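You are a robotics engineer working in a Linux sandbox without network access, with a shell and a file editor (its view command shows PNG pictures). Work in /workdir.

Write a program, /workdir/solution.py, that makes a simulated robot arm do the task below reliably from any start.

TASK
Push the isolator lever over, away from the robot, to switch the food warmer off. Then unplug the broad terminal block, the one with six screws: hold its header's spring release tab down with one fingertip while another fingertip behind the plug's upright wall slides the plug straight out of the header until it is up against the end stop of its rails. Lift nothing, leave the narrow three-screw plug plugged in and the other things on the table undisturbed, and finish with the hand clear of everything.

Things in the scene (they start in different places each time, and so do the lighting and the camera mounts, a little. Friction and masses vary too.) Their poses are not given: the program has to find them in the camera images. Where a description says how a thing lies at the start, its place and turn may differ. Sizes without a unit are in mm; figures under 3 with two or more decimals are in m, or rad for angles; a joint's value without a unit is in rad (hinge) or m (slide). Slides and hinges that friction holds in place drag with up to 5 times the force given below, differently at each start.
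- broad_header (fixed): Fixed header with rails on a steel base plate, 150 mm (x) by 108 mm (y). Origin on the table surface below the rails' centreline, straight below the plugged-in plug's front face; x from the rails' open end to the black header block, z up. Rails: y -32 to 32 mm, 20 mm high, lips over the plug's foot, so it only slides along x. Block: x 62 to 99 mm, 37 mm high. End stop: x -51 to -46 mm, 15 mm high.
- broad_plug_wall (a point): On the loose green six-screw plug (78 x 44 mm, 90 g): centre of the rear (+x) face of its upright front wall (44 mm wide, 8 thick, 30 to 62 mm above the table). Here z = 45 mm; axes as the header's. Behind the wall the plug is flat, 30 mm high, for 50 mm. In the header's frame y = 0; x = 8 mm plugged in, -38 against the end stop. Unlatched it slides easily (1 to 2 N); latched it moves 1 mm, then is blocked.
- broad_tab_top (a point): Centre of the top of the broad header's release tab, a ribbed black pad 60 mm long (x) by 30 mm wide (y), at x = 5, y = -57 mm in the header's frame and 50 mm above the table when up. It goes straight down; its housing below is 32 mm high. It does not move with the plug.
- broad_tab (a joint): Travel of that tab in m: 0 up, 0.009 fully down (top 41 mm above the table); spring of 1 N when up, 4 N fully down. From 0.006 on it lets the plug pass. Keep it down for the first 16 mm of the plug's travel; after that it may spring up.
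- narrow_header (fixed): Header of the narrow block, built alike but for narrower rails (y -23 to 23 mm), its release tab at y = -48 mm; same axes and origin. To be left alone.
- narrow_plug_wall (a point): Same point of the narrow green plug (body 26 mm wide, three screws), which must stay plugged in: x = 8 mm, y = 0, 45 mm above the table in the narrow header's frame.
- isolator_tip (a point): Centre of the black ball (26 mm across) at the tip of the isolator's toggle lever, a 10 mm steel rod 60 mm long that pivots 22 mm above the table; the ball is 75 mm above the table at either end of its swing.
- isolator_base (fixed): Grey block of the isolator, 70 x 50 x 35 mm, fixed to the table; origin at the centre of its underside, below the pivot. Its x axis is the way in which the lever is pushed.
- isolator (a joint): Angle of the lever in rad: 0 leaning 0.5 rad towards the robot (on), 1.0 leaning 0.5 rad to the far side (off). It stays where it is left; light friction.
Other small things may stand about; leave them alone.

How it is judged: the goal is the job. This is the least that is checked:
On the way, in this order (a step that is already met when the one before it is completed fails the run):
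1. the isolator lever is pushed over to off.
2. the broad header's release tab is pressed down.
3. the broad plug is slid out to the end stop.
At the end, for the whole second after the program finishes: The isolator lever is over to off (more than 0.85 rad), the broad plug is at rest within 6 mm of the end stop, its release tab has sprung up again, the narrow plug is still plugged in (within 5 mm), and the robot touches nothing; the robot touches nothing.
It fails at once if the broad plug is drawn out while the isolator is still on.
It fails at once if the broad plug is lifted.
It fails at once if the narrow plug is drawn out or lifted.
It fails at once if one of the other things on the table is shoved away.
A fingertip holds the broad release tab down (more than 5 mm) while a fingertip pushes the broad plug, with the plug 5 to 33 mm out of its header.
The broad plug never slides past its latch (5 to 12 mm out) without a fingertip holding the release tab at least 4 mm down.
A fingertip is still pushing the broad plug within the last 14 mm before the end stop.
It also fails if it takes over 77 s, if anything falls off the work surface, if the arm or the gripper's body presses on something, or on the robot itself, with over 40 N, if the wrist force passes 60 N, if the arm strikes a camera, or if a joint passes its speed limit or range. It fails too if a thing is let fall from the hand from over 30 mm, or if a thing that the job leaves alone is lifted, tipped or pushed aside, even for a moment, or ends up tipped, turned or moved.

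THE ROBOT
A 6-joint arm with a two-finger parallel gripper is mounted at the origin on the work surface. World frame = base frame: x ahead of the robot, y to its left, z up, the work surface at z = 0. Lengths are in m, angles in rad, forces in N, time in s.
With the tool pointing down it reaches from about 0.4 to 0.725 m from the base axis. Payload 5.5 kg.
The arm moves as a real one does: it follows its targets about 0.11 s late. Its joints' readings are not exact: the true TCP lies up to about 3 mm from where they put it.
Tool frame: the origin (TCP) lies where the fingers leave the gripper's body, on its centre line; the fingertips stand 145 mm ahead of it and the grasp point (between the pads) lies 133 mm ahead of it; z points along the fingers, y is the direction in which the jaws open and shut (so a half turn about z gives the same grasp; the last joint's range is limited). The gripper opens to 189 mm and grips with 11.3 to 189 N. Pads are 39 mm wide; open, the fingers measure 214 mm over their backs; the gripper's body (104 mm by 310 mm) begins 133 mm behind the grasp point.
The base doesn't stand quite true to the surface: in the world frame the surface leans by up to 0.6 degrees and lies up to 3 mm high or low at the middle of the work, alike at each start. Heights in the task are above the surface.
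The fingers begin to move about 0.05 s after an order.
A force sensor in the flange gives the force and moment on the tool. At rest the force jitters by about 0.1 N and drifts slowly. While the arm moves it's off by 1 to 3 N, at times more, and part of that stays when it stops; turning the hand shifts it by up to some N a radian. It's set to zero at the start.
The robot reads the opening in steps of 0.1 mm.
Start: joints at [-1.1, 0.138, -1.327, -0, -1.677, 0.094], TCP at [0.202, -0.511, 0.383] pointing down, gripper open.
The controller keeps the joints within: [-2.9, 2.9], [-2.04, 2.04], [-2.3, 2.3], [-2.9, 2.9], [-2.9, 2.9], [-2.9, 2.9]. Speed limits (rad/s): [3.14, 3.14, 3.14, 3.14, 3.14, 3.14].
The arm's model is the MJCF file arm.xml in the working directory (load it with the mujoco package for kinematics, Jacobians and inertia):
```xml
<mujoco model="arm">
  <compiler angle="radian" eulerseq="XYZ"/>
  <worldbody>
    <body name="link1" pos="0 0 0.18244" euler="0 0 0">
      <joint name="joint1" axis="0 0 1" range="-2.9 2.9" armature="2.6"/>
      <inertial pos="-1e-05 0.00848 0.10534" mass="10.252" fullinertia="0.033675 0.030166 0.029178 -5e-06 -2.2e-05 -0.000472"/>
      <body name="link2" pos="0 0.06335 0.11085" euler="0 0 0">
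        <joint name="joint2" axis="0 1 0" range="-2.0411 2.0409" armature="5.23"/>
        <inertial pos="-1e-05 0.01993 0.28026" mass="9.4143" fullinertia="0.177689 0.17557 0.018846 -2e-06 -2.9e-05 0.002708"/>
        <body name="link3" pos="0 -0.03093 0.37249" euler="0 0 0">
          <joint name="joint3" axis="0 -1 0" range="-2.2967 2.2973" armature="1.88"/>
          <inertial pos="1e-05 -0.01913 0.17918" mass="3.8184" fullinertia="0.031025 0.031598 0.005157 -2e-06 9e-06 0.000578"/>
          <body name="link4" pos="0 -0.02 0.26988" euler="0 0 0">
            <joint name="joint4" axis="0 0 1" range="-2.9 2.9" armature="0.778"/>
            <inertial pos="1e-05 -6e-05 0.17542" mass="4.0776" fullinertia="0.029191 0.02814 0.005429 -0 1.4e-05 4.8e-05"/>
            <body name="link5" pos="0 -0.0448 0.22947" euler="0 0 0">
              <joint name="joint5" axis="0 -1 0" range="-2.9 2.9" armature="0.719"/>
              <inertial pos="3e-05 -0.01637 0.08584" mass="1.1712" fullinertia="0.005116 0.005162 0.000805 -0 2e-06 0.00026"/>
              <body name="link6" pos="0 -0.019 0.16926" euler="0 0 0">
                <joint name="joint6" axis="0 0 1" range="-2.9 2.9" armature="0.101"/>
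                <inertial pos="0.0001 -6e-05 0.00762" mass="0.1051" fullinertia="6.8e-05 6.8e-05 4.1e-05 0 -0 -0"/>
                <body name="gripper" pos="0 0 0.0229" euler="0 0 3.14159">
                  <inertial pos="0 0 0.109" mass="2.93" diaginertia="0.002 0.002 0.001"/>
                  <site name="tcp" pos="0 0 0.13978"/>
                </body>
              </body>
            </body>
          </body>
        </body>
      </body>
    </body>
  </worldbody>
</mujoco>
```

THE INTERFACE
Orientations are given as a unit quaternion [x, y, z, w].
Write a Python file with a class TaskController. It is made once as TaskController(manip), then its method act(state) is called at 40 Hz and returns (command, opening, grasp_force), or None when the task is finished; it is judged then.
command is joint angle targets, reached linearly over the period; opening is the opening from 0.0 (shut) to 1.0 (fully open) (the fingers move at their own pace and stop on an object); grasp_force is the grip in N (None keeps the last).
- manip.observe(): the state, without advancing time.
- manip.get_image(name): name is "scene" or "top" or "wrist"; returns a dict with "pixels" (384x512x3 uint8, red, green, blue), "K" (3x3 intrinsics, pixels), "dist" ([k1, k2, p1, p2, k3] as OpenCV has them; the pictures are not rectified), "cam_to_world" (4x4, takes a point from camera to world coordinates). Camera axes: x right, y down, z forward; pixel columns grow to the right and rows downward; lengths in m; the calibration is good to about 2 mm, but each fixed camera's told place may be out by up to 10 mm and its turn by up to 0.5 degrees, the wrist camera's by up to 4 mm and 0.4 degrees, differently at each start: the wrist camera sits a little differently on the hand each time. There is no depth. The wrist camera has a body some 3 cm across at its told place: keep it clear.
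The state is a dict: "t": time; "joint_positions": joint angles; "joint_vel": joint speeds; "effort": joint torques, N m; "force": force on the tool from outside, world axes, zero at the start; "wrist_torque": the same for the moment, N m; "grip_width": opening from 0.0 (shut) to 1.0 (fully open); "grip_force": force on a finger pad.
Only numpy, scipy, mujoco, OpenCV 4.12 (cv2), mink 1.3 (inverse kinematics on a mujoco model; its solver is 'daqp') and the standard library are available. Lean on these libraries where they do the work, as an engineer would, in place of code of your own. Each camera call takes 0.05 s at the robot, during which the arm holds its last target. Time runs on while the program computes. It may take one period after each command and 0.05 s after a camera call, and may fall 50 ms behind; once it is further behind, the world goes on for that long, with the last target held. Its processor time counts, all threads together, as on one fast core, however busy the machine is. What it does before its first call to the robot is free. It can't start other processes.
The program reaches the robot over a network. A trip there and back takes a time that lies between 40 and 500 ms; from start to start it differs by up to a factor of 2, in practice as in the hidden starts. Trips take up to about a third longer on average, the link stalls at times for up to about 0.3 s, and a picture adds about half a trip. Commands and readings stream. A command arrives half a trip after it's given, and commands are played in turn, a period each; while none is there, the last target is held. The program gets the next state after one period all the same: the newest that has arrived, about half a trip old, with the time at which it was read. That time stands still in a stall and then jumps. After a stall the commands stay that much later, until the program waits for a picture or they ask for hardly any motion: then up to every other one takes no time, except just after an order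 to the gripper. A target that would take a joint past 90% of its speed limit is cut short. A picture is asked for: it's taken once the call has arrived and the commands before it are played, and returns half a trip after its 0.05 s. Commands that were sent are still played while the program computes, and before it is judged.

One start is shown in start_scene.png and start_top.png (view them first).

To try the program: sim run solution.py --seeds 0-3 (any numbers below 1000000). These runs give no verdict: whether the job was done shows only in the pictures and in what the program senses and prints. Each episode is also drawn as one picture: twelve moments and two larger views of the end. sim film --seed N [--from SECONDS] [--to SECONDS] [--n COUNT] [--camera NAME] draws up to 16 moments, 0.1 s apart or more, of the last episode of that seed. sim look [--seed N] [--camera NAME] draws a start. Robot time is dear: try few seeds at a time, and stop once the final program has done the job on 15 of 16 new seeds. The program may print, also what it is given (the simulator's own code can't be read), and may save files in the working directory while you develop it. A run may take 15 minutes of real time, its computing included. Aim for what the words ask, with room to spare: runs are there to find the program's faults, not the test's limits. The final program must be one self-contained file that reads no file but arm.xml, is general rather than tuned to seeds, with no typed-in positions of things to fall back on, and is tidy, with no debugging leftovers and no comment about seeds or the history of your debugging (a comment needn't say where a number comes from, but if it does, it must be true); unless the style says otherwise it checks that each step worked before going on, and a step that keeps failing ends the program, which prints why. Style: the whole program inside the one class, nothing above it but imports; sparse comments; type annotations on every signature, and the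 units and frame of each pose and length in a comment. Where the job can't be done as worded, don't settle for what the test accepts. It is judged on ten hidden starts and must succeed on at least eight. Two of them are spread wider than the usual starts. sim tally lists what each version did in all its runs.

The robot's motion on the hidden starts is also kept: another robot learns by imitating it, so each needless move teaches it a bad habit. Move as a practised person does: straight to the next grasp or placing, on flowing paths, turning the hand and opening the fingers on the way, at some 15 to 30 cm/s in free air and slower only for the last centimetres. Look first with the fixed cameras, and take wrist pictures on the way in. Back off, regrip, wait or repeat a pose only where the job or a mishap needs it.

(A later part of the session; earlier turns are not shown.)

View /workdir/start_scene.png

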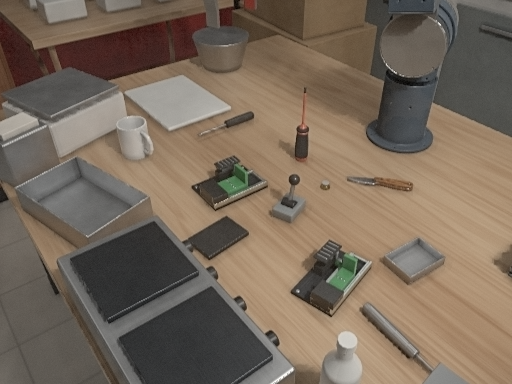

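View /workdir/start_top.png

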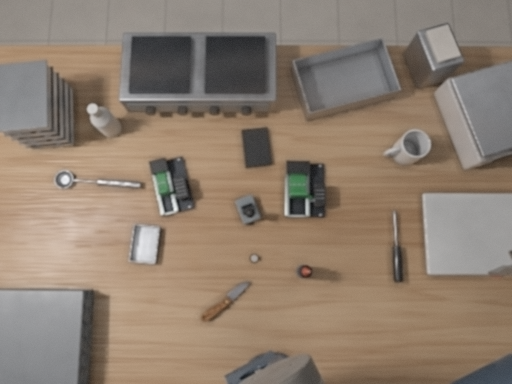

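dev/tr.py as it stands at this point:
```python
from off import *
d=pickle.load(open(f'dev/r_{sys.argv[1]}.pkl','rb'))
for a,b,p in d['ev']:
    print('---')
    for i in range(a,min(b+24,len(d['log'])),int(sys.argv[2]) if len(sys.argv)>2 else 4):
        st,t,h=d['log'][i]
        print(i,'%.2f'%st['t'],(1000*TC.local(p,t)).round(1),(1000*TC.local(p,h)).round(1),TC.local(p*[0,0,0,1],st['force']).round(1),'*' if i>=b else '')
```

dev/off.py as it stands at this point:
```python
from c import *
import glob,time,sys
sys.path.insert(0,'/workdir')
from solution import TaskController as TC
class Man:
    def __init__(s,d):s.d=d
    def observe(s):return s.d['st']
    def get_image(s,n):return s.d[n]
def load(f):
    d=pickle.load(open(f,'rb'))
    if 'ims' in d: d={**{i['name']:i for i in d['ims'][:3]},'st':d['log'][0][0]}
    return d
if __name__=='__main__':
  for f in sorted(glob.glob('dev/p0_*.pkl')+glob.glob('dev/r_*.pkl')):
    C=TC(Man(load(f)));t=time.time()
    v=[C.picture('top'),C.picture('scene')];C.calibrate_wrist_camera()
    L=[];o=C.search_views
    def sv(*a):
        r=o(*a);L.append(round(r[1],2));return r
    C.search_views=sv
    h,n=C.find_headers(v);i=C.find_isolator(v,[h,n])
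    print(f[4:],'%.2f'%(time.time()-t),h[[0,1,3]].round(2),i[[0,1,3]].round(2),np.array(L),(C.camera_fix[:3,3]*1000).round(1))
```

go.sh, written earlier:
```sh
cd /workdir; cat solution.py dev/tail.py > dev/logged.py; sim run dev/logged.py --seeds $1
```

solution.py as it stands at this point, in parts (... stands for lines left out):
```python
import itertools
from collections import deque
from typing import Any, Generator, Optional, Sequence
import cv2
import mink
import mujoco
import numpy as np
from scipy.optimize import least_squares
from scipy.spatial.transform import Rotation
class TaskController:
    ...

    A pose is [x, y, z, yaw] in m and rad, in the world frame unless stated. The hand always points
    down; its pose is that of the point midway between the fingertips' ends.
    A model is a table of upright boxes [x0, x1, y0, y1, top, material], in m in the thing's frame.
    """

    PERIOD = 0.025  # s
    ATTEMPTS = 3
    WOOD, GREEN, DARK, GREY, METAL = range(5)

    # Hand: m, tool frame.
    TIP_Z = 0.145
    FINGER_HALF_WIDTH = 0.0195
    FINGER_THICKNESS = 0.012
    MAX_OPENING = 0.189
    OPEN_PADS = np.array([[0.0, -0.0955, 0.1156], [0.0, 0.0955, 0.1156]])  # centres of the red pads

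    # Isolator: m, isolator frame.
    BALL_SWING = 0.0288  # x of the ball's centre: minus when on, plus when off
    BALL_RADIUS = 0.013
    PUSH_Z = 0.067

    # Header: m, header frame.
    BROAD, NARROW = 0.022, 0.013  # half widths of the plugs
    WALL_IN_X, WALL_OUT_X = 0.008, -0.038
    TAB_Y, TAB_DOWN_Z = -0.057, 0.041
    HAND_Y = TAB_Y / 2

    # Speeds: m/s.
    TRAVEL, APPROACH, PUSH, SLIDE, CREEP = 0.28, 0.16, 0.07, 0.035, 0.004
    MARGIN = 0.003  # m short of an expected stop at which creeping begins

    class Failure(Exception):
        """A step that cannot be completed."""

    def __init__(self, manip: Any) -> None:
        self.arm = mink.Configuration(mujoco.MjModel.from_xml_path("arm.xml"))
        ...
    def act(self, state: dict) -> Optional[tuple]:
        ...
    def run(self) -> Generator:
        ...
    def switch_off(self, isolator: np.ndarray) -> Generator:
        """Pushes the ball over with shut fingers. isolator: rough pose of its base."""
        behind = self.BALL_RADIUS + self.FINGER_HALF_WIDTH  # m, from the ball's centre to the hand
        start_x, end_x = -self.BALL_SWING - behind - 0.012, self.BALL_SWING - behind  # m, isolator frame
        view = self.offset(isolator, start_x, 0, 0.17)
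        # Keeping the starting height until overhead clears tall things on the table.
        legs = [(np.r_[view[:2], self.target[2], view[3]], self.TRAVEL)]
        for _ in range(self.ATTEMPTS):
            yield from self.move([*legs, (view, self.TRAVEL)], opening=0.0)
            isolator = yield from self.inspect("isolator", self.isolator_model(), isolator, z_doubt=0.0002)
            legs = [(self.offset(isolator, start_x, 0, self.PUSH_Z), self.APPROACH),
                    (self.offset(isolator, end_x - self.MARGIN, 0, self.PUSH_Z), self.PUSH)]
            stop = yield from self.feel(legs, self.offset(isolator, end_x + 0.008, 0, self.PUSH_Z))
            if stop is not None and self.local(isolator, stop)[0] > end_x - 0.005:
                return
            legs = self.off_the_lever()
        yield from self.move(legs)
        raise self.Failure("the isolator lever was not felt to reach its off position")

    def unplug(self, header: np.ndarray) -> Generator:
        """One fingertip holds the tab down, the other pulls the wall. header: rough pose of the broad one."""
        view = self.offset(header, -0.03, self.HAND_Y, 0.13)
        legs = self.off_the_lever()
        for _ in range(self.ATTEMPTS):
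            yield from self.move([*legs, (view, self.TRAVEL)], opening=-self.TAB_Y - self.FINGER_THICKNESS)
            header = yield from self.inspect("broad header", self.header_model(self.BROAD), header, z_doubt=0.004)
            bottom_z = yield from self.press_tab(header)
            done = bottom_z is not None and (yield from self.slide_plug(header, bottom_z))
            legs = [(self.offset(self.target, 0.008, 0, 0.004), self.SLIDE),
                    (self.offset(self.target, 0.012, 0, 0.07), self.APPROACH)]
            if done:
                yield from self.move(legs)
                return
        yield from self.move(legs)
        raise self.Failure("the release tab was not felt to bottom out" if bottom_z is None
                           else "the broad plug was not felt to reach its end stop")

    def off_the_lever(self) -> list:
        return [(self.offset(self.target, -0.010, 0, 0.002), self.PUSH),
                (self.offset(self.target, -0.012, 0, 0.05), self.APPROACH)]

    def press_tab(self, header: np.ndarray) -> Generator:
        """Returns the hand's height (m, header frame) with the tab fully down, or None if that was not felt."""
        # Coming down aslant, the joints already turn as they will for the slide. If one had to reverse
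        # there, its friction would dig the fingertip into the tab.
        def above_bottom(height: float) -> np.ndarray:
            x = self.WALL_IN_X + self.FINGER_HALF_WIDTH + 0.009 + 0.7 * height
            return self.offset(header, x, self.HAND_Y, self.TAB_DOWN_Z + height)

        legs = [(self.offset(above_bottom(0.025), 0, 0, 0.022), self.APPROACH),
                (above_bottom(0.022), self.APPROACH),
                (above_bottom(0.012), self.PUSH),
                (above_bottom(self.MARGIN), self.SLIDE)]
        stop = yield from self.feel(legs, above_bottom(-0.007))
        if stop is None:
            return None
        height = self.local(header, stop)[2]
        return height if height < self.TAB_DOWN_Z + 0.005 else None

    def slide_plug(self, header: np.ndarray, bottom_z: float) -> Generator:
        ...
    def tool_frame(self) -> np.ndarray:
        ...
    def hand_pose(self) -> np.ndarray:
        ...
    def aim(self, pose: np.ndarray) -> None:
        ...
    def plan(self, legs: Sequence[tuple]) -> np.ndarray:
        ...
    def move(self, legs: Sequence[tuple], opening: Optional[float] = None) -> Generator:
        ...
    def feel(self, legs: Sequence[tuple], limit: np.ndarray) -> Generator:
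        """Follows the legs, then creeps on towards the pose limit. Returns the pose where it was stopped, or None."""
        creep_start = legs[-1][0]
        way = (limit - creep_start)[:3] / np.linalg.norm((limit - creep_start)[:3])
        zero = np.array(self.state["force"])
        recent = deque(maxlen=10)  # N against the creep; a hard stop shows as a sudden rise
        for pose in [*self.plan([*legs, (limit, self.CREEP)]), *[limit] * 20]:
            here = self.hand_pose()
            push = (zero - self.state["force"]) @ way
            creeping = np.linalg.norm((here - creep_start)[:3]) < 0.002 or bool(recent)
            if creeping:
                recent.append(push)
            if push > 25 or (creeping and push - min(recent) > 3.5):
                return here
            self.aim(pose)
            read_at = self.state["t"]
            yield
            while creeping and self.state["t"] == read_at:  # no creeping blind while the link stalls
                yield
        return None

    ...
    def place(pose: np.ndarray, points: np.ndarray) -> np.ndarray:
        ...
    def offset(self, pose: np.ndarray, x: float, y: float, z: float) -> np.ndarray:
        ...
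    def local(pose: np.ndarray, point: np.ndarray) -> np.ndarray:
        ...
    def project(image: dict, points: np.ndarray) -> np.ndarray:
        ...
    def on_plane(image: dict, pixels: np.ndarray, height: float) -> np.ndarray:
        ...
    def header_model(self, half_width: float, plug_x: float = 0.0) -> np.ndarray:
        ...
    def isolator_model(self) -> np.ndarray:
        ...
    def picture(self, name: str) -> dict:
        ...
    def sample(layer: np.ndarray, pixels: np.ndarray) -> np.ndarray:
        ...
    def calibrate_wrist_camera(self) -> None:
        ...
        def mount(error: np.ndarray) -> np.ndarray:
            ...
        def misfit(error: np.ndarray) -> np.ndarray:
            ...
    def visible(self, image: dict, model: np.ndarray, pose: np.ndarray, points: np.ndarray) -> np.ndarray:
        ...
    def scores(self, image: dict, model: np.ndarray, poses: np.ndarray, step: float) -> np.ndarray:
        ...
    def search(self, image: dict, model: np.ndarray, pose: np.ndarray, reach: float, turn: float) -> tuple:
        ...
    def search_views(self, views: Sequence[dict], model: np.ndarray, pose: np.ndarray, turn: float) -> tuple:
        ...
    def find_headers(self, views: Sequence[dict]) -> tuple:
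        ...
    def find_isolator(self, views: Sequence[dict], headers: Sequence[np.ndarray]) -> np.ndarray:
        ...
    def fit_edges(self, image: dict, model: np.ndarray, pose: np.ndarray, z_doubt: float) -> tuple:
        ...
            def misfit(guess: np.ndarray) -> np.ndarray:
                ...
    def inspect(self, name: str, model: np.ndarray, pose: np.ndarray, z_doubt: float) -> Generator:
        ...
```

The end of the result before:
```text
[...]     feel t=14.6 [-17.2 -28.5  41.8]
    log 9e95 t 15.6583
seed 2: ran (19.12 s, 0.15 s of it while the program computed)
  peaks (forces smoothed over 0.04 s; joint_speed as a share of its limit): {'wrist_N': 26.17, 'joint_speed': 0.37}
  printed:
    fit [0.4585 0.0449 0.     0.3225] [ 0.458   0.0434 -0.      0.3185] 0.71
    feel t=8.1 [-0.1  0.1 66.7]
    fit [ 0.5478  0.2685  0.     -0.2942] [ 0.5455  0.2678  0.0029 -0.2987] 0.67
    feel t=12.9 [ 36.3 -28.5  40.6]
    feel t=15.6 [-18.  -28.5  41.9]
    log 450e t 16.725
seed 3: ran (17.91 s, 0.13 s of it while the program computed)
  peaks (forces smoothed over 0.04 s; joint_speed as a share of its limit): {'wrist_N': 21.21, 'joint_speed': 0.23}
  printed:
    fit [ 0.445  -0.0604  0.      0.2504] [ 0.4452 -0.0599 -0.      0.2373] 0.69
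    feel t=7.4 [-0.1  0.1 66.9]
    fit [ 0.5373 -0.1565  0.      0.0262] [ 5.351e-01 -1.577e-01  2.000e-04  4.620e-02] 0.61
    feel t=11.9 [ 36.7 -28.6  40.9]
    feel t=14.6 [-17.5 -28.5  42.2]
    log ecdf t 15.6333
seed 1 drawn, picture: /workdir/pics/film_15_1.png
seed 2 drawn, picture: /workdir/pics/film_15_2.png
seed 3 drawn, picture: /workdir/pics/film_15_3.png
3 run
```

```bash
cd /workdir; python dev/tr.py 450e 5
```

View /workdir/pics/film_15_1.png

```text
---
112 3.85 [-58.    4.1 170. ] [-57.4   3.7 183.1] [-0.1  2.1 -1.5] 
117 4.31 [-58.3   4.1 167.9] [-57.9   4.1 170.4] [0.2 1.5 0.5] 
122 4.43 [-59.9   3.6 156.9] [-57.9   4.2 170.2] [0.4 1.5 0.6] 
127 4.56 [-62.7   2.9 138.4] [-58.    4.2 169.3] [0.6 1.7 1.8] 
132 4.68 [-65.6   2.1 118.6] [-59.    4.3 162.3] [0.  1.3 3.1] 
137 4.80 [-68.6   1.3  98.9] [-61.1   4.5 148. ] [0.9 2.3 0.6] 
142 4.93 [-70.8   0.5  80.3] [-64.1   4.  127.9] [-0.4  1.9  0. ] 
147 5.06 [-68.6   0.1  69.2] [-67.2   3.2 108.2] [-0.3  1.6 -0.3] 
152 5.18 [-61.1   0.   67. ] [-69.8   2.5  89.3] [-0.5  1.3 -1.7] 
157 5.31 [-52.4  -0.   67. ] [-69.6   1.5  75.3] [-1.   2.2 -2.2] 
162 5.43 [-43.7   0.   67. ] [-66.8   1.   67. ] [0.5 2.4 0.7] 
167 5.56 [-34.9  -0.   67. ] [-61.8   0.3  63.5] [-1.3  2.6 -0.4] 
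172 5.68 [-26.2  -0.   67. ] [-51.2  -0.8  64.9] [-4.3  1.5  3.4] 
177 5.81 [-17.4  -0.   67. ] [-42.7  -0.8  65.7] [-7.1  3.1  6.7] 
182 5.93 [-10.  -0.  67.] [-33.5  -0.8  65.8] [-5.8  2.2  4.6] 
187 6.06 [-6.6 -0.  67. ] [-24.4  -0.8  65.9] [-4.7  2.1  4.6] 
192 6.18 [-5.8 -0.  67. ] [-15.1  -0.6  66.3] [-2.8  0.6  0.9] 
197 6.31 [-5.3 -0.  67. ] [-9.2 -0.3 66.4] [-2.9  0.5 -1.8] 
202 6.43 [-4.8 -0.  67. ] [-7.  -0.1 66.5] [-3.8 -0.3 -3.2] 
207 6.56 [-4.3 -0.  67. ] [-6.1  0.  66.7] [-4.3 -0.1 -4.2] 
212 6.68 [-3.8  0.  67. ] [-5.4  0.1 66.8] [-4.7  0.6 -4.5] 
217 6.81 [-3.3 -0.  67. ] [-4.8  0.1 66.9] [-4.4  0.4 -4.6] 
222 6.93 [-2.8 -0.  67. ] [-4.3  0.1 66.9] [-4.6  0.8 -4.7] 
227 7.06 [-2.3  0.  67. ] [-3.7  0.1 66.9] [-4.7  1.1 -5. ] 
232 7.18 [-1.8  0.  67. ] [-3.2  0.1 66.9] [-5.1  1.4 -4.9] 
237 7.31 [-1.3 -0.  67. ] [-2.7  0.1 66.9] [-5.1  1.6 -4.8] 
242 7.43 [-0.8  0.  67. ] [-2.2  0.1 66.9] [-5.2  1.5 -4.9] 
247 7.56 [-0.3 -0.  67. ] [-1.7  0.1 66.9] [-5.5  1.6 -5.5] 
252 7.68 [ 0.2 -0.  67. ] [-1.2  0.1 66.9] [-5.6  1.3 -5.8] 
257 7.81 [ 0.7  0.  67. ] [-0.8  0.1 66.9] [-5.6  1.6 -5.6] 
262 7.93 [ 1.2 -0.  67. ] [-0.4  0.1 66.9] [-5.9  1.4 -6.1] 
267 8.06 [ 1.6  0.  67. ] [-0.1  0.1 66.7] [-10.1   1.4  -3.7] *
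272 8.18 [ 0.6 -0.  67.2] [ 0.1  0.1 66.6] [-16.1   1.6   0.5] *
277 8.31 [-3.5 -0.  69.4] [ 0.3  0.  66.5] [-22.3   2.5   5.5] *
282 8.43 [-8.  -0.  79.5] [ 0.3  0.  66.5] [-23.4   2.5   6.5] *
287 8.56 [-9.3  0.4 97.4] [ 0.2  0.1 67.7] [-18.1   0.2 -20.9] *
---
338 9.82 [-22.7 -19.1 127. ] [-21.2 -27.6 128.9] [ 0.4  3.5 -0.6] 
343 10.30 [-20.8 -19.3 126.1] [-22.5 -19.  127.5] [ 0.1  0.7 -0.2] 
348 10.43 [-11.  -20.5 121.1] [-22.6 -19.1 127.2] [-0.2  0.8 -0. ] 
353 10.55 [  5.6 -22.6 112.6] [-22.5 -18.9 126.8] [-0.4  0.6  0.3] 
358 10.68 [ 23.3 -24.7 103.6] [-19.1 -19.6 124.1] [-2.6  1.6  0.8] 
363 10.80 [ 40.2 -26.8  94.1] [ -5.3 -21.  117.2] [-1.3  0.9  1. ] 
368 10.92 [ 50.5 -28.2  81.2] [ 11.5 -23.1 108.9] [-0.6  0.9  0.9] 
373 11.05 [ 50.9 -28.5  66.2] [ 30.8 -25.7  99.1] [-0.   1.5  1.3] 
378 11.18 [ 47.1 -28.5  56.3] [ 45.3 -27.6  88.1] [1.3 1.  1. ] 
383 11.29 [ 43.5 -28.5  51. ] [ 53.4 -26.1  77.8] [2.  2.1 2.4] 
388 11.43 [ 40.9 -28.5  47.3] [ 52.7 -26.9  64.7] [0.6 1.6 0.4] 
393 11.55 [ 39.1 -28.5  44.6] [ 47.4 -29.2  53.4] [-0.1  0.9 -1.4] 
398 11.68 [ 38.3 -28.5  43.6] [ 43.3 -29.3  48. ] [1.  0.2 1. ] 
403 11.80 [ 38.  -28.5  43.1] [ 40.7 -28.8  45.5] [2.  0.6 2.9] 
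408 11.93 [ 37.7 -28.5  42.7] [ 39.1 -28.5  44. ] [2.8 0.4 3.2] 
413 12.05 [ 37.4 -28.5  42.3] [ 38.5 -28.4  43.4] [3.3 0.5 3.5] 
418 12.18 [ 37.1 -28.5  41.9] [ 38.1 -28.4  43. ] [3.4 0.9 3.3] 
423 12.29 [ 36.8 -28.5  41.5] [ 37.7 -28.4  42.7] [3.6 0.9 3.5] 
428 12.43 [ 36.6 -28.5  41.1] [ 37.4 -28.4  42.2] [3.7 1.2 3.5] 
433 12.55 [ 36.3 -28.5  40.7] [ 37.1 -28.4  41.8] [4.  0.8 3.7] 
438 12.68 [ 36.  -28.5  40.3] [ 36.8 -28.4  41.4] [3.9 0.9 4. ] 
443 12.80 [ 35.7 -28.5  39.9] [ 36.5 -28.4  40.9] [4.1 1.1 4.1] 
448 12.93 [ 35.4 -28.5  39.5] [ 36.3 -28.5  40.6] [ 5.4 -0.6  7. ] 
453 13.05 [ 35.2 -28.5  39.6] [ 36.3 -28.5  40.5] [ 5.8 -0.5  9.4] *
458 13.18 [ 33.5 -28.5  40.5] [ 36.3 -28.5  40.4] [ 5.9 -1.2 12.4] *
463 13.29 [ 29.8 -28.5  41.5] [ 36.3 -28.5  40.4] [ 6.5 -1.1 12.8] *
468 13.43 [ 25.6 -28.5  41.8] [ 35.7 -28.5  40.7] [6.1 0.5 6.1] *
---
449 12.95 [ 35.4 -28.5  39.5] [ 36.3 -28.5  40.6] [ 5.8 -1.   7.6] 
454 13.07 [ 35.  -28.5  39.7] [ 36.3 -28.5  40.5] [ 5.4 -0.3  9.3] 
459 13.20 [ 32.9 -28.5  40.7] [ 36.3 -28.5  40.4] [ 5.9 -1.1 12.8] 
464 13.32 [ 29.  -28.5  41.6] [ 36.3 -28.5  40.4] [ 7.2 -1.2 11.9] 
469 13.45 [ 24.7 -28.5  41.8] [ 35.2 -28.5  40.7] [4.9 0.6 4.9] 
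474 13.57 [ 20.3 -28.5  41.8] [ 31.9 -28.5  41.2] [3.9 0.7 3.5] 
479 13.70 [ 15.9 -28.5  41.8] [ 27.4 -28.8  41.8] [4.4 1.  3.3] 
484 13.82 [ 11.6 -28.5  41.8] [ 22.7 -29.   41.8] [4.2 0.3 3.1] 
489 13.95 [  7.2 -28.5  41.8] [ 18.5 -28.9  41.8] [3.8 1.  3.3] 
494 14.07 [  2.8 -28.5  41.8] [ 14.1 -28.9  41.9] [4.1 0.9 3.4] 
499 14.19 [ -1.6 -28.5  41.8] [ 10.1 -28.8  41.9] [3.9 0.9 3.7] 
504 14.32 [ -5.9 -28.5  41.8] [  5.5 -28.8  41.9] [4.  1.5 3. ] 
509 14.45 [-10.3 -28.5  41.8] [  1.1 -28.8  41.9] [3.9 1.  3.3] 
514 14.57 [-14.  -28.5  41.8] [ -3.3 -28.8  41.9] [3.4 1.2 3.6] 
519 14.70 [-15.8 -28.5  41.8] [ -7.6 -28.8  41.9] [4.  1.  3.5] 
524 14.82 [-16.4 -28.5  41.8] [-11.7 -28.8  41.9] [3.3 0.8 3.1] 
529 14.95 [-16.9 -28.5  41.8] [-14.5 -28.8  41.9] [3.3 0.9 3.3] 
534 15.07 [-17.4 -28.5  41.8] [-15.7 -28.8  41.9] [3.5 1.2 3.7] 
539 15.20 [-17.9 -28.5  41.8] [-16.3 -28.7  41.9] [3.6 0.5 4. ] 
544 15.32 [-18.4 -28.5  41.8] [-17.1 -28.6  41.8] [3.8 1.1 3.9] 
549 15.45 [-18.9 -28.5  41.8] [-17.5 -28.6  41.8] [ 5.1 -0.2  4.6] 
554 15.57 [-19.4 -28.5  41.8] [-17.9 -28.5  41.9] [ 6.3 -0.4  4.6] 
559 15.70 [-19.6 -28.5  41.8] [-18.  -28.5  41.9] [10.6 -1.7  2.9] *
564 15.82 [-18.6 -28.5  42.3] [-18.1 -28.4  41.9] [14.2 -2.5  1.4] *
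569 15.95 [-15.7 -28.5  44. ] [-18.1 -28.4  41.9] [16.1 -3.   0.1] *
574 16.07 [-12.4 -28.5  50.1] [-18.1 -28.4  41.9] [16.  -2.8  0.1] *
579 16.20 [-10.5 -28.5  65.2] [-18.1 -28.4  41.9] [15.6 -2.4  0.2] *
```

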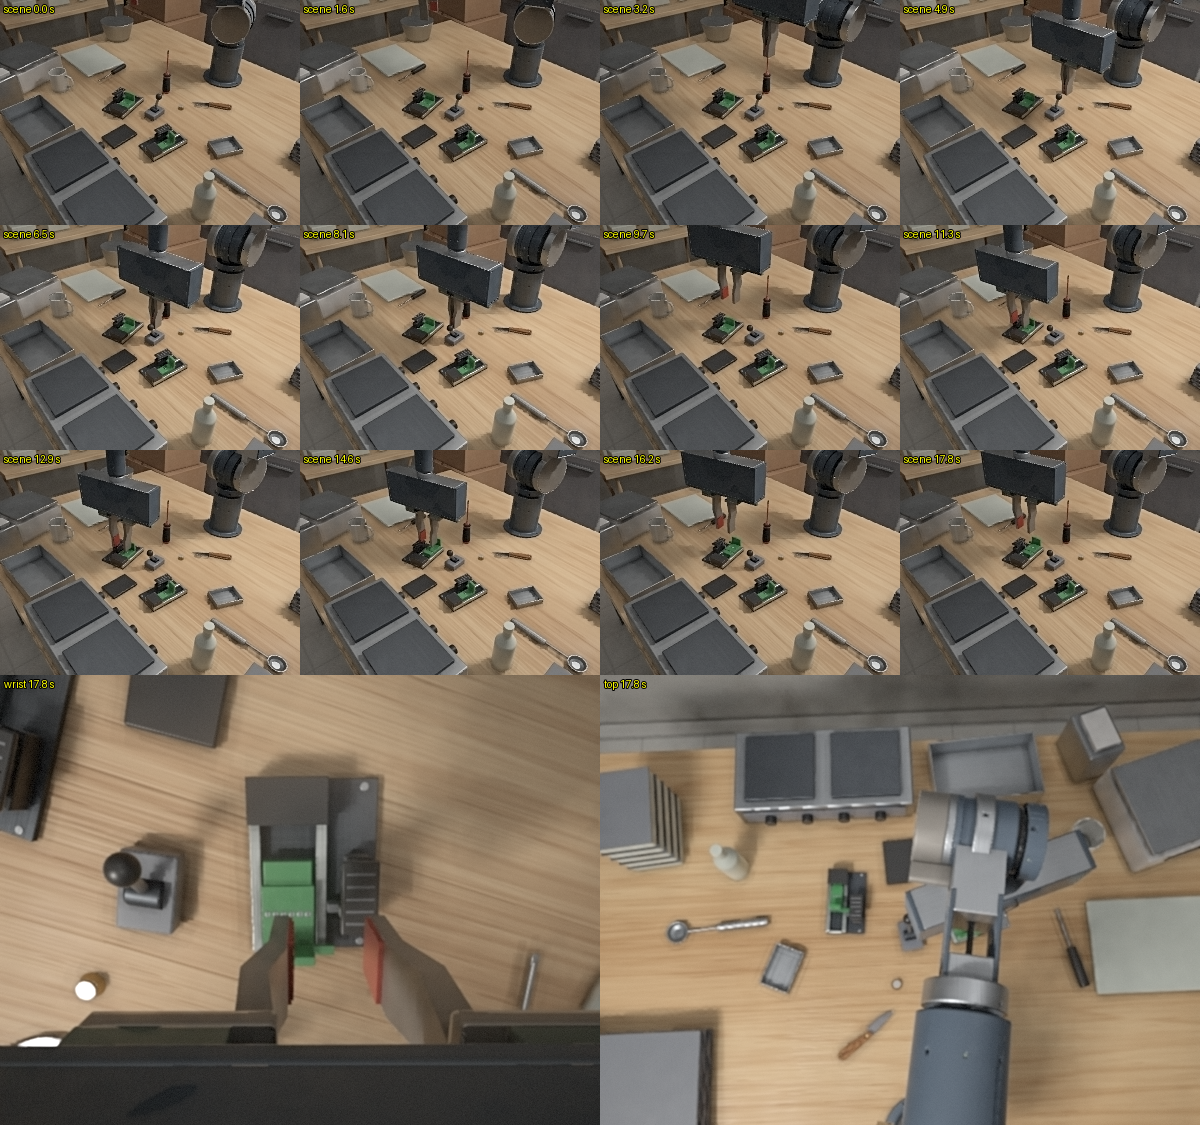

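```bash
cd /workdir; cat > dev/ex.py <<'E'
from off import *
for k in sys.argv[1:]:
  d=pickle.load(open(f'dev/r_{k}.pkl','rb'))
  for a,b,p in (d['ev'][0],d['ev'][-1]):
    print('---',k);z=d['log'][a][0]['force'] if a<200 else d['log'][d['ev'][1][0]][0]['force']
    for i in range(b+10,min(b+34,len(d['log'])),2):
        st,t,h=d['log'][i]
        print(i,(1000*TC.local(p,d['log'][i-13][1])).round(1),(1000*TC.local(p,h)).round(1),TC.local(p*[0,0,0,1],st['force']-z).round(1))
E
python dev/ex.py 450e 9e95
```

```text
--- 450e
277 [ 1.4  0.  67. ] [ 0.3  0.  66.5] [-22.2   0.4   7. ]
279 [ 1.6 -0.  67. ] [ 0.3  0.  66.5] [-23.2   0.4   7.9]
281 [ 1.6  0.  67. ] [ 0.3  0.  66.5] [-23.    0.3   8.2]
283 [ 1.3 -0.  67.1] [ 0.3  0.  66.5] [-23.1   0.5   7.9]
285 [ 0.6 -0.  67.2] [ 0.3  0.1 66.7] [-20.8  -0.1  -1.4]
287 [-0.6 -0.  67.6] [ 0.2  0.1 67.7] [-18.   -1.9 -19.3]
289 [-2.5 -0.  68.5] [ 0.   0.1 69.9] [-14.1  -2.7 -15.1]
291 [-4.6 -0.  70.6] [-0.2  0.1 72.9] [-5.5 -1.6 -6.3]
293 [-6.5 -0.  74.3] [-1.1  0.2 76.3] [ 2.6 -0.9  0.8]
295 [-8.  -0.  79.5] [-4.   0.6 80.4] [ 0.1 -0.4 -1.8]
297 [-8.9  0.  86.2] [-6.4  0.8 86.4] [-1.1 -1.4  0.2]
299 [-9.3  0.2 93.6] [-7.4  1.  93.5] [-1.8 -2.5  1.3]
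--- 450e
567 [-19.4 -28.5  41.8] [-18.1 -28.4  41.9] [15.5 -6.3  1. ]
569 [-19.6 -28.5  41.8] [-18.1 -28.4  41.9] [15.7 -6.4  0.7]
571 [-19.6 -28.5  41.8] [-18.1 -28.4  41.9] [15.5 -6.3  0.5]
573 [-19.5 -28.5  41.9] [-18.1 -28.4  41.9] [15.6 -6.3  0.7]
575 [-19.2 -28.5  42. ] [-18.1 -28.4  41.9] [15.6 -6.3  0.7]
577 [-18.6 -28.5  42.3] [-18.1 -28.4  41.9] [15.7 -6.3  0.6]
579 [-17.6 -28.5  42.8] [-18.1 -28.4  41.9] [15.2 -5.9  0.7]
581 [-16.4 -28.5  43.5] [-18.  -28.5  42.1] [ 7.3 -2.2 -3.8]
583 [-15.  -28.5  44.6] [-17.5 -28.6  43.1] [  8.8  -0.4 -10.4]
585 [-13.6 -28.5  46.7] [-17.3 -28.7  45.3] [ 0.2 -1.3 -1.6]
587 [-12.4 -28.5  50.1] [-17.  -28.8  49.2] [-1.8 -2.5 -0.6]
589 [-11.5 -28.5  55.1] [-15.8 -28.7  54.2] [-0.7 -2.5 -1. ]
--- 9e95
270 [ 1.1 -0.  67. ] [ 0.4  0.1 66.6] [-16.3  -0.7   8.9]
272 [ 1.3  0.  67. ] [ 0.4  0.1 66.6] [-16.5  -0.7   8.7]
274 [ 1.3 -0.  67. ] [ 0.4  0.1 66.6] [-16.2  -0.8   8.8]
276 [ 1.   0.  67.1] [ 0.4  0.1 66.9] [-16.9  -0.8  -0.4]
278 [ 0.4  0.  67.2] [ 0.4  0.1 68. ] [-14.5  -0.6 -12.7]
280 [-0.9  0.  67.6] [ 0.3  0.1 70.3] [-10.   -0.7  -8.1]
282 [-2.8  0.  68.5] [ 0.   0.1 73.3] [-1.  -0.5  0.3]
284 [-4.9 -0.  70.6] [-1.5  0.1 76.6] [2.8 0.5 1.9]
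286 [-6.8  0.  74.3] [-5.3  0.1 80.4] [-1.9 -0.  -0.2]
288 [-8.3  0.  79.5] [-8.   0.2 86.2] [-1.9 -0.6  1. ]
290 [-9.2 -0.  86.2] [-9.   0.1 93.3] [-1.   2.3  3.1]
292 [-9.7 -0.2 93.6] [ -9.3  -1.4 100.5] [0.1 2.8 4.5]
--- 9e95
538 [-18.4 -28.5  41.7] [-17.3 -28.5  41.9] [13.1  8.2 -0.1]
540 [-18.6 -28.5  41.7] [-17.3 -28.5  41.9] [13.2  8.2 -0.3]
542 [-18.6 -28.5  41.7] [-17.3 -28.5  41.9] [13.   8.3 -0.2]
544 [-18.5 -28.5  41.8] [-17.3 -28.5  41.9] [13.2  8.3 -0.3]
546 [-18.2 -28.5  41.9] [-17.3 -28.5  41.9] [13.1  8.2 -0.2]
548 [-17.6 -28.5  42.2] [-17.3 -28.5  41.8] [13.8  7.6  5.2]
550 [-16.6 -28.5  42.7] [-17.2 -28.6  41.9] [ 6.2  6.4 -1.9]
552 [-15.4 -28.5  43.4] [-16.8 -28.7  42.7] [ 7.   4.  -8.5]
554 [-14.  -28.5  44.5] [-16.6 -28.6  44.8] [-1.   1.1 -2.5]
556 [-12.6 -28.5  46.6] [-16.1 -28.4  48.7] [-1.5  3.1 -1.7]
558 [-11.5 -28.5  50. ] [-15.  -28.4  53.7] [-0.  2. -2.]
560 [-10.5 -28.5  55. ] [-13.8 -28.3  59.7] [ 0.6  1.4 -2.3]
```

```bash
cd /workdir; cat > dev/ed.py <<'E'
s=open('solution.py').read()
def rep(a,b):
    global s
    assert a in s,a
    s=s.replace(a,b)
rep('''        behind = self.BALL_RADIUS + self.FINGER_HALF_WIDTH  # m, from the ball's centre to the hand
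        start_x, end_x = -self.BALL_SWING - behind - 0.012, self.BALL_SWING - behind  # m, isolator frame
''','''        start_x = -self.BALL_SWING - self.BALL_TO_HAND - 0.014  # m, isolator frame, as is end_x
        end_x = self.BALL_SWING - self.BALL_TO_HAND
''')
rep("    BALL_RADIUS = 0.013\n","    BALL_TO_HAND = 0.029  # from the ball's centre to the hand when the shut fingers touch it\n")
rep("FINGER_HALF_WIDTH = 0.0195","FINGER_HALF_WIDTH = 0.020")
rep("MARGIN = 0.003 ","MARGIN = 0.0025 ")
rep("self.off_the_lever()","self.withdraw(-1, 0.05)")
rep('''            legs = [(self.offset(self.target, 0.008, 0, 0.004), self.SLIDE),
                    (self.offset(self.target, 0.012, 0, 0.07), self.APPROACH)]
''','''            legs = self.withdraw(1, 0.07)
''')
a=s.index('    def off_the_lever');b=s.index('    def press_tab')
s=s[:a]+s[b:]
rep('''    # Frames
''','''    def withdraw(self, way: int, rise: float) -> list:
        """Legs that leave a contact along the hand's x axis (way: 1 or -1) and only then rise (m).

        The target first steps back at once to break the joints' friction, or the fingers would rub upwards.
        """
        self.aim(self.offset(self.target, 0.004 * way, 0, 0))
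        return [(self.offset(self.target, 0.007 * way, 0, 0), self.SLIDE),
                (self.offset(self.target, 0.010 * way, 0, rise), self.APPROACH)]

    # Frames
''')
open('solution.py','w').write(s)
E
python dev/ed.py
cat > dev/chk.py <<'E'
# independent end-state check + contact sheet from saved logs
from off import *
rows=[]
for k in sys.argv[1:]:
    f=f'dev/r_{k}.pkl';d=pickle.load(open(f,'rb'));C=TC(Man(load(f)))
    iso=d['ev'][0][2];h=d['ev'][-1][2];sc,top,w=d['ims'][-3:]
    def P(im):
        C.manip=Man({im['name']:im});C.camera_fix=im['fix'];return C.picture(im['name'])
    W=P(w)
    # far edge of the plug's flat top -> plug x; gap to the block
    xs=np.arange(-.02,.07,.0005);pts=np.array([[[x,y,.022] for x in xs] for y in(-.012,0,.012)])
    g=C.sample(W['layers'][1],C.project(W,C.place(h,pts.reshape(-1,3))).reshape(3,-1,2)).mean(0)
    nose=xs[g>.5].max()
    S0=P(d['ims'][1]);S=P(sc);pi,_=C.search(S0,C.isolator_model(),iso,.021,.05)
    def crop(im,c,r,n=200):
        u,v=C.project(im,c[None])[0];return cv2.resize(cv2.getRectSubPix(np.ascontiguousarray(im['pixels'][...,::-1]),(2*r,2*r),(u,v)),(n,n),interpolation=cv2.INTER_CUBIC),u,v
    a,u,v=crop(S,pi[:3]+[0,0,.045],35)
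    for an in(0,.85,1):
        q=C.project(S,C.place(pi,np.array([[.06*np.sin(an-.5),0,.022+.06*np.cos(an-.5)]])))[0]
        cv2.circle(a,tuple(((q-[u,v])*200/70+100).astype(int)),2,(0,255,0) if an==1 else (0,0,255),-1)
    b=crop(W,C.offset(h,.02,-.02,.02)[:3],110)[0];c=crop(S,C.offset(h,.02,-.02,.03)[:3],55)[0]
    cv2.putText(a,k,(3,15),0,.5,(255,255,255),1);rows.append(np.hstack([a,b,c]))
    a0,b0,_=d['ev'][-2];a1,b1,_=d['ev'][-1]
    H=np.array([1000*TC.local(h,l[2]) for l in d['log']]);F=np.array([TC.local(h*[0,0,0,1],l[0]['force']) for l in d['log']]);F-=F[a0+10]
    bot=H[b0:b0+15,2].min();sl=np.arange(a1,b1);sl=sl[H[sl,0]<28]
    print(k,'nose x %.1f'%(nose*1e3),'tab travel in slide %.1f..%.1f'%(9-(H[sl,2].max()-bot),9-(H[sl,2].min()-bot)),'y dev %.1f'%np.abs(H[sl,1]+28.5).max(),'Fz max %.0f'%F[a0:,2].max(),'exit Fz min %.1f'%F[b1:b1+40,2].min(),'stopF %.0f'%F[b1:,0].max(),'nev',len(d['ev']))
while len(rows)%3: rows.append(rows[0]*0)
cv2.imwrite('dev/v.png',np.vstack([np.hstack(rows[i:i+3]) for i in range(0,len(rows),3)]))
E
sh dev/go.sh 4-6 | tee dev/out.txt; K=$(grep -o 'log ....' dev/out.txt | cut -c5-); python dev/chk.py $K 9e95 450e ecdf; python dev/ex.py $(echo $K | cut -c1-9)
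```

View /workdir/dev/v.png

```text
seed 4: ran (19.7 s, 0.13 s of it while the program computed)
  peaks (forces smoothed over 0.04 s; joint_speed as a share of its limit): {'wrist_N': 31.26, 'joint_speed': 0.48}
  printed:
    fit [0.4494 0.0829 0.     0.3708] [ 0.4501  0.0826 -0.      0.3781] 0.66
    feel t=8.2 [ 0.3 -0.6 65.2]
    fit [ 0.486   0.2883  0.     -0.2996] [ 0.4853  0.2873  0.0044 -0.3006] 0.56
    feel t=13.4 [ 35.7 -28.5  39. ]
    feel t=16.1 [-18.  -28.4  40.3]
    log 7c96 t 17.1917
seed 5: ran (17.25 s, 0.13 s of it while the program computed)
  peaks (forces smoothed over 0.04 s; joint_speed as a share of its limit): {'wrist_N': 26.99, 'joint_speed': 0.23}
  printed:
    fit [ 0.4498 -0.0861  0.      0.1892] [ 0.451  -0.0863 -0.      0.1865] 0.6
    feel t=6.4 [-0.5  0.1 66.8]
    fit [ 0.4181 -0.2122  0.     -0.1421] [ 4.174e-01 -2.120e-01  4.000e-04 -1.666e-01] 0.7
    feel t=11.3 [ 36.4 -28.6  39.9]
    feel t=13.8 [-17.7 -28.5  41.2]
    log e65a t 14.8917
seed 6: ran (17.65 s, 0.14 s of it while the program computed)
  peaks (forces smoothed over 0.04 s; joint_speed as a share of its limit): {'wrist_N': 25.27, 'joint_speed': 0.25}
  printed:
    fit [ 0.434  -0.0588  0.     -0.42  ] [ 0.4327 -0.06   -0.     -0.4635] 0.62
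    feel t=6.6 [-0.3 -0.  66.9]
    fit [ 0.591   0.2098  0.     -0.1125] [ 0.5886  0.2087  0.004  -0.0976] 0.63
    feel t=11.9 [ 36.1 -28.5  39.5]
    feel t=14.4 [-17.2 -28.7  40.9]
    log 6320 t 15.4083
seed 4 drawn, picture: /workdir/pics/film_18_4.png
seed 5 drawn, picture: /workdir/pics/film_18_5.png
seed 6 drawn, picture: /workdir/pics/film_18_6.png
3 run
7c96 nose x 34.0 tab travel in slide 7.4..7.6 y dev 0.9 Fz max 14 exit Fz min -2.2 stopF 17 nev 3
e65a nose x 36.0 tab travel in slide 7.4..7.6 y dev 0.3 Fz max 20 exit Fz min -11.9 stopF 24 nev 3
6320 nose x 35.5 tab travel in slide 7.5..7.7 y dev 0.3 Fz max 13 exit Fz min -1.8 stopF 13 nev 3
9e95 nose x 34.5 tab travel in slide 7.5..7.7 y dev 0.6 Fz max 13 exit Fz min -8.4 stopF 14 nev 3
450e nose x 34.0 tab travel in slide 7.5..7.6 y dev 0.6 Fz max 13 exit Fz min -10.9 stopF 16 nev 3
ecdf nose x 34.0 tab travel in slide 7.4..7.7 y dev 0.2 Fz max 13 exit Fz min -8.5 stopF 13 nev 3
--- 7c96
271 [ 4.3 -0.  67. ] [ 0.6 -0.6 65. ] [-23.8  -0.5   5.6]
273 [ 4.5 -0.  67. ] [ 0.7 -0.6 65.1] [-25.1  -0.2  -2.2]
275 [ 0.5 -0.  67. ] [ 0.6 -0.6 65.7] [-23.5  -1.2 -21.4]
277 [ 0.3 -0.  67. ] [ 0.6 -0.6 65.9] [-19.5  -2.  -18.7]
279 [-0. -0. 67.] [ 0.5 -0.6 66.2] [-16.5  -2.4 -16.4]
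281 [-0.7 -0.  67. ] [ 0.4 -0.6 66.6] [-12.3  -1.8 -11.8]
283 [-1.7 -0.  67.1] [ 0.3 -0.6 67.3] [-8.9 -0.8 -8.1]
285 [-3.1 -0.  67.6] [ 0.3 -0.6 68.3] [-8.8 -0.3 -7.9]
287 [-4.4 -0.  69.2] [ 0.3 -0.6 69.9] [-6.7 -0.6 -7.1]
289 [-5.7 -0.  72.3] [-0.1 -0.5 72. ] [0.3 0.5 1.1]
291 [-6.7 -0.  77.2] [-2.9 -0.3 75.3] [0.8 0.7 0.2]
293 [-7.4 -0.  83.6] [-6.2 -0.  79.7] [-0.7  0.6 -0.2]
--- 7c96
576 [-19.5 -28.5  40.2] [-18.2 -28.4  40.3] [17.7 -6.6  0.8]
578 [-19.7 -28.5  40.2] [-18.2 -28.4  40.3] [15.3 -4.8  0.5]
580 [-15.7 -28.5  40.2] [-18.1 -28.5  40.2] [11.3  0.8 11.5]
582 [-15.5 -28.5  40.2] [-18.1 -28.5  40. ] [10.1  2.  11.8]
584 [-15.2 -28.5  40.2] [-18.1 -28.7  39.7] [ 9.1  3.9 11.4]
586 [-14.5 -28.5  40.2] [-18.  -28.8  39.3] [4.3 1.3 8.3]
588 [-13.5 -28.5  40.3] [-17.8 -28.7  38.9] [-2.5 -2.3  8.1]
590 [-12.2 -28.5  40.8] [-17.6 -28.8  38.8] [-6.6 -1.1  5.7]
592 [-10.8 -28.5  42.4] [-16.8 -28.8  39.6] [-2.7 -2.   1.4]
594 [ -9.6 -28.5  45.5] [-15.3 -28.9  42.6] [-2.  -2.2 -0.3]
596 [ -8.7 -28.5  50.4] [-13.9 -28.8  47. ] [ 0.  -2.3 -0.3]
598 [ -8.1 -28.5  56.8] [-12.5 -28.8  52.2] [ 1.7 -1.4 -1.7]
--- e65a
214 [ 0.8 -0.  67. ] [-0.2  0.  66.7] [-18.7   0.2   5.5]
216 [ 1. -0. 67.] [-0.   0.  67.1] [-23.    0.4 -13.3]
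218 [-3. -0. 67.] [-0.1  0.1 67.5] [-19.2  -0.7 -16.1]
220 [-3.2 -0.  67. ] [-0.2  0.1 67.7] [-16.7  -1.8 -14.7]
222 [-3.5 -0.  67. ] [-0.3  0.1 68. ] [-13.1  -2.  -10.8]
224 [-4.2 -0.  67. ] [-0.4  0.1 68.5] [-9.9 -1.8 -7.9]
226 [-5.2 -0.  67.1] [-0.5  0.2 69.2] [-7.7 -1.  -5.8]
228 [-6.6 -0.  67.6] [-0.4  0.1 70.5] [-7.5 -0.7 -7.1]
230 [-7.9 -0.  69.2] [-0.8  0.  72.6] [-1.6 -1.   0.7]
232 [-9.2 -0.  72.3] [-2.5  0.3 75.2] [ 1.3 -1.1  1.9]
234 [-10.2  -0.   77.2] [-6.5  1.  78.3] [-1.8  0.3 -0.1]
236 [-10.9  -0.   83.6] [-9.6  1.3 83.6] [-1.8  0.1  0.4]
--- e65a
497 [-18.9 -28.5  41.1] [-17.8 -28.5  41.3] [22.3  2.1 -3. ]
499 [-19.1 -28.5  41.1] [-17.9 -28.5  41. ] [21.1  1.9 20.3]
501 [-15.1 -28.5  41.1] [-17.8 -28.5  40.8] [15.6  3.3 17.9]
503 [-15.  -28.5  41.1] [-17.8 -28.5  40.5] [13.4  3.9 16.2]
505 [-14.6 -28.5  41.1] [-17.7 -28.5  40.2] [ 9.6  4.1 13.3]
507 [-13.9 -28.5  41.1] [-17.7 -28.5  39.7] [4.5 4.3 9.8]
509 [-12.9 -28.5  41.1] [-17.6 -28.6  39.6] [0.8 3.2 9.4]
511 [-11.6 -28.5  41.7] [-17.5 -28.6  40. ] [ 1.1  5.6 -1.3]
513 [-10.2 -28.5  43.2] [-16.7 -28.6  42.1] [-3.   1.6  0.4]
515 [ -9.  -28.5  46.4] [-15.6 -28.7  45.3] [-2.7  1.7 -0.2]
517 [ -8.2 -28.5  51.2] [-13.6 -28.8  50.5] [ 0.8  1.9 -1.3]
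519 [ -7.5 -28.5  57.7] [-11.9 -28.7  57.5] [ 1.   2.2 -1.8]
```

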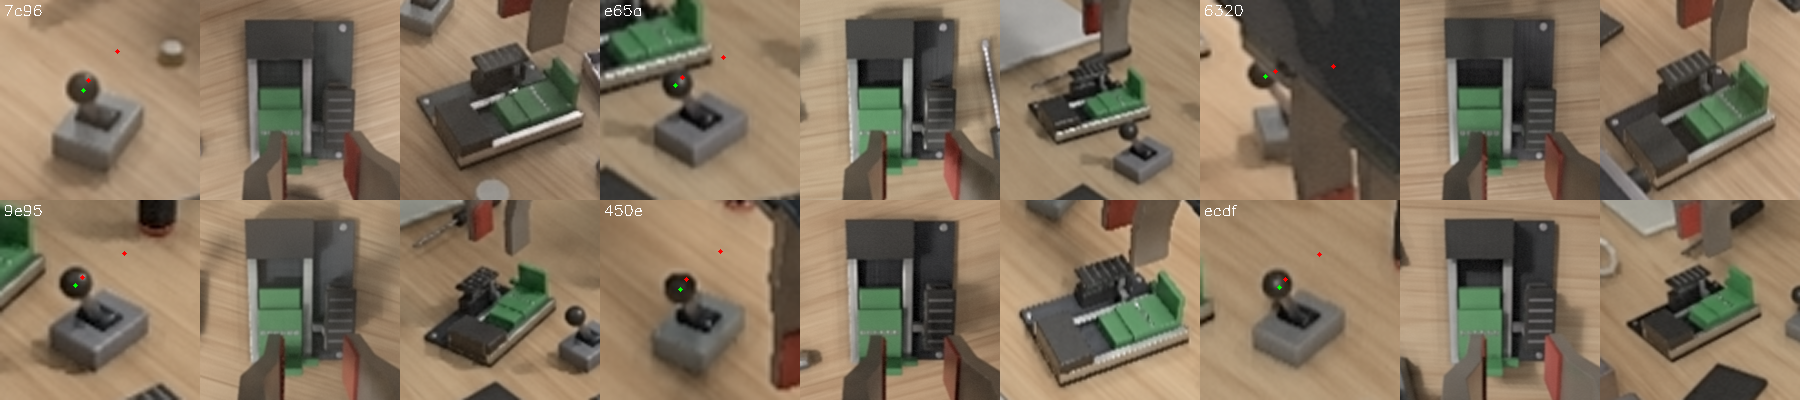

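```bash
cd /workdir; cat > dev/ed.py <<'E'
s=open('solution.py').read()
def rep(a,b):
    global s
    assert a in s,a
    s=s.replace(a,b)
rep("creeping = np.linalg.norm((here - creep_start)[:3]) < 0.002 or bool(recent)","creeping = (here - creep_start)[:3] @ way > -0.0015")
rep("0.004 * way, 0, 0))","0.004 * way, 0, 0.001 * way))")
rep("0.007 * way, 0, 0)","0.007 * way, 0, 0.001 * way)")
open('solution.py','w').write(s)
E
python dev/ed.py
cat solution.py dev/tail.py > dev/inj.py; cat >> dev/inj.py <<'E'
B2=TaskController
class TaskController(B2):
    n=0
    def feel(s,legs,limit):
        s.n+=1
        if s.n in(1,5):   # abandon the first lever push and the first slide part-way
            p=s.plan(legs);k=len(p)-(22 if s.n==1 else 28)
            yield from s.move([*legs[:-1],(p[k],legs[-1][1])]);print('injected',s.n);return None
        r=yield from B2.feel(s,legs,limit)
        if s.n==3: print('injected 3');return None
        return r
E
sed -i 's/ATTEMPTS = 3/ATTEMPTS = 3/' dev/inj.py; sim run dev/inj.py --seeds 7
```

```text
seed 7: ran (30.67 s, 0.12 s of it while the program computed)
  peaks (forces smoothed over 0.04 s; joint_speed as a share of its limit): {'wrist_N': 20.13, 'joint_speed': 0.24}
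  printed:
    fit [ 0.4799  0.0213  0.     -0.18  ] [ 0.4792  0.0207 -0.     -0.1893] 0.73
    injected 1
    fit [ 0.4792  0.0207 -0.     -0.1893] [ 0.479   0.0204 -0.     -0.1884] 0.68
    feel t=9.7 [-1.1 -0.  66.8]
    fit [ 0.5509 -0.222   0.     -0.1975] [ 5.495e-01 -2.228e-01 -2.000e-04 -2.057e-01] 0.62
    feel t=14.7 [ 37.3 -27.8  40.9]
    injected 3
    fit [ 5.521e-01 -2.228e-01 -2.000e-04 -2.057e-01] [ 0.5494 -0.2226  0.0006 -0.2067] 0.59
    feel t=19.1 [ 36.7 -28.   40.1]
    injected 5
    fit [ 0.552  -0.2226  0.0006 -0.2067] [ 0.5492 -0.2231  0.0006 -0.2013] 0.52
    feel t=24.9 [ 36.5 -28.5  40.2]
    feel t=27.5 [-17.5 -28.6  41.5]
    log a517 t 28.5917
seed 7 drawn, picture: /workdir/pics/film_19_7.png
1 run
```

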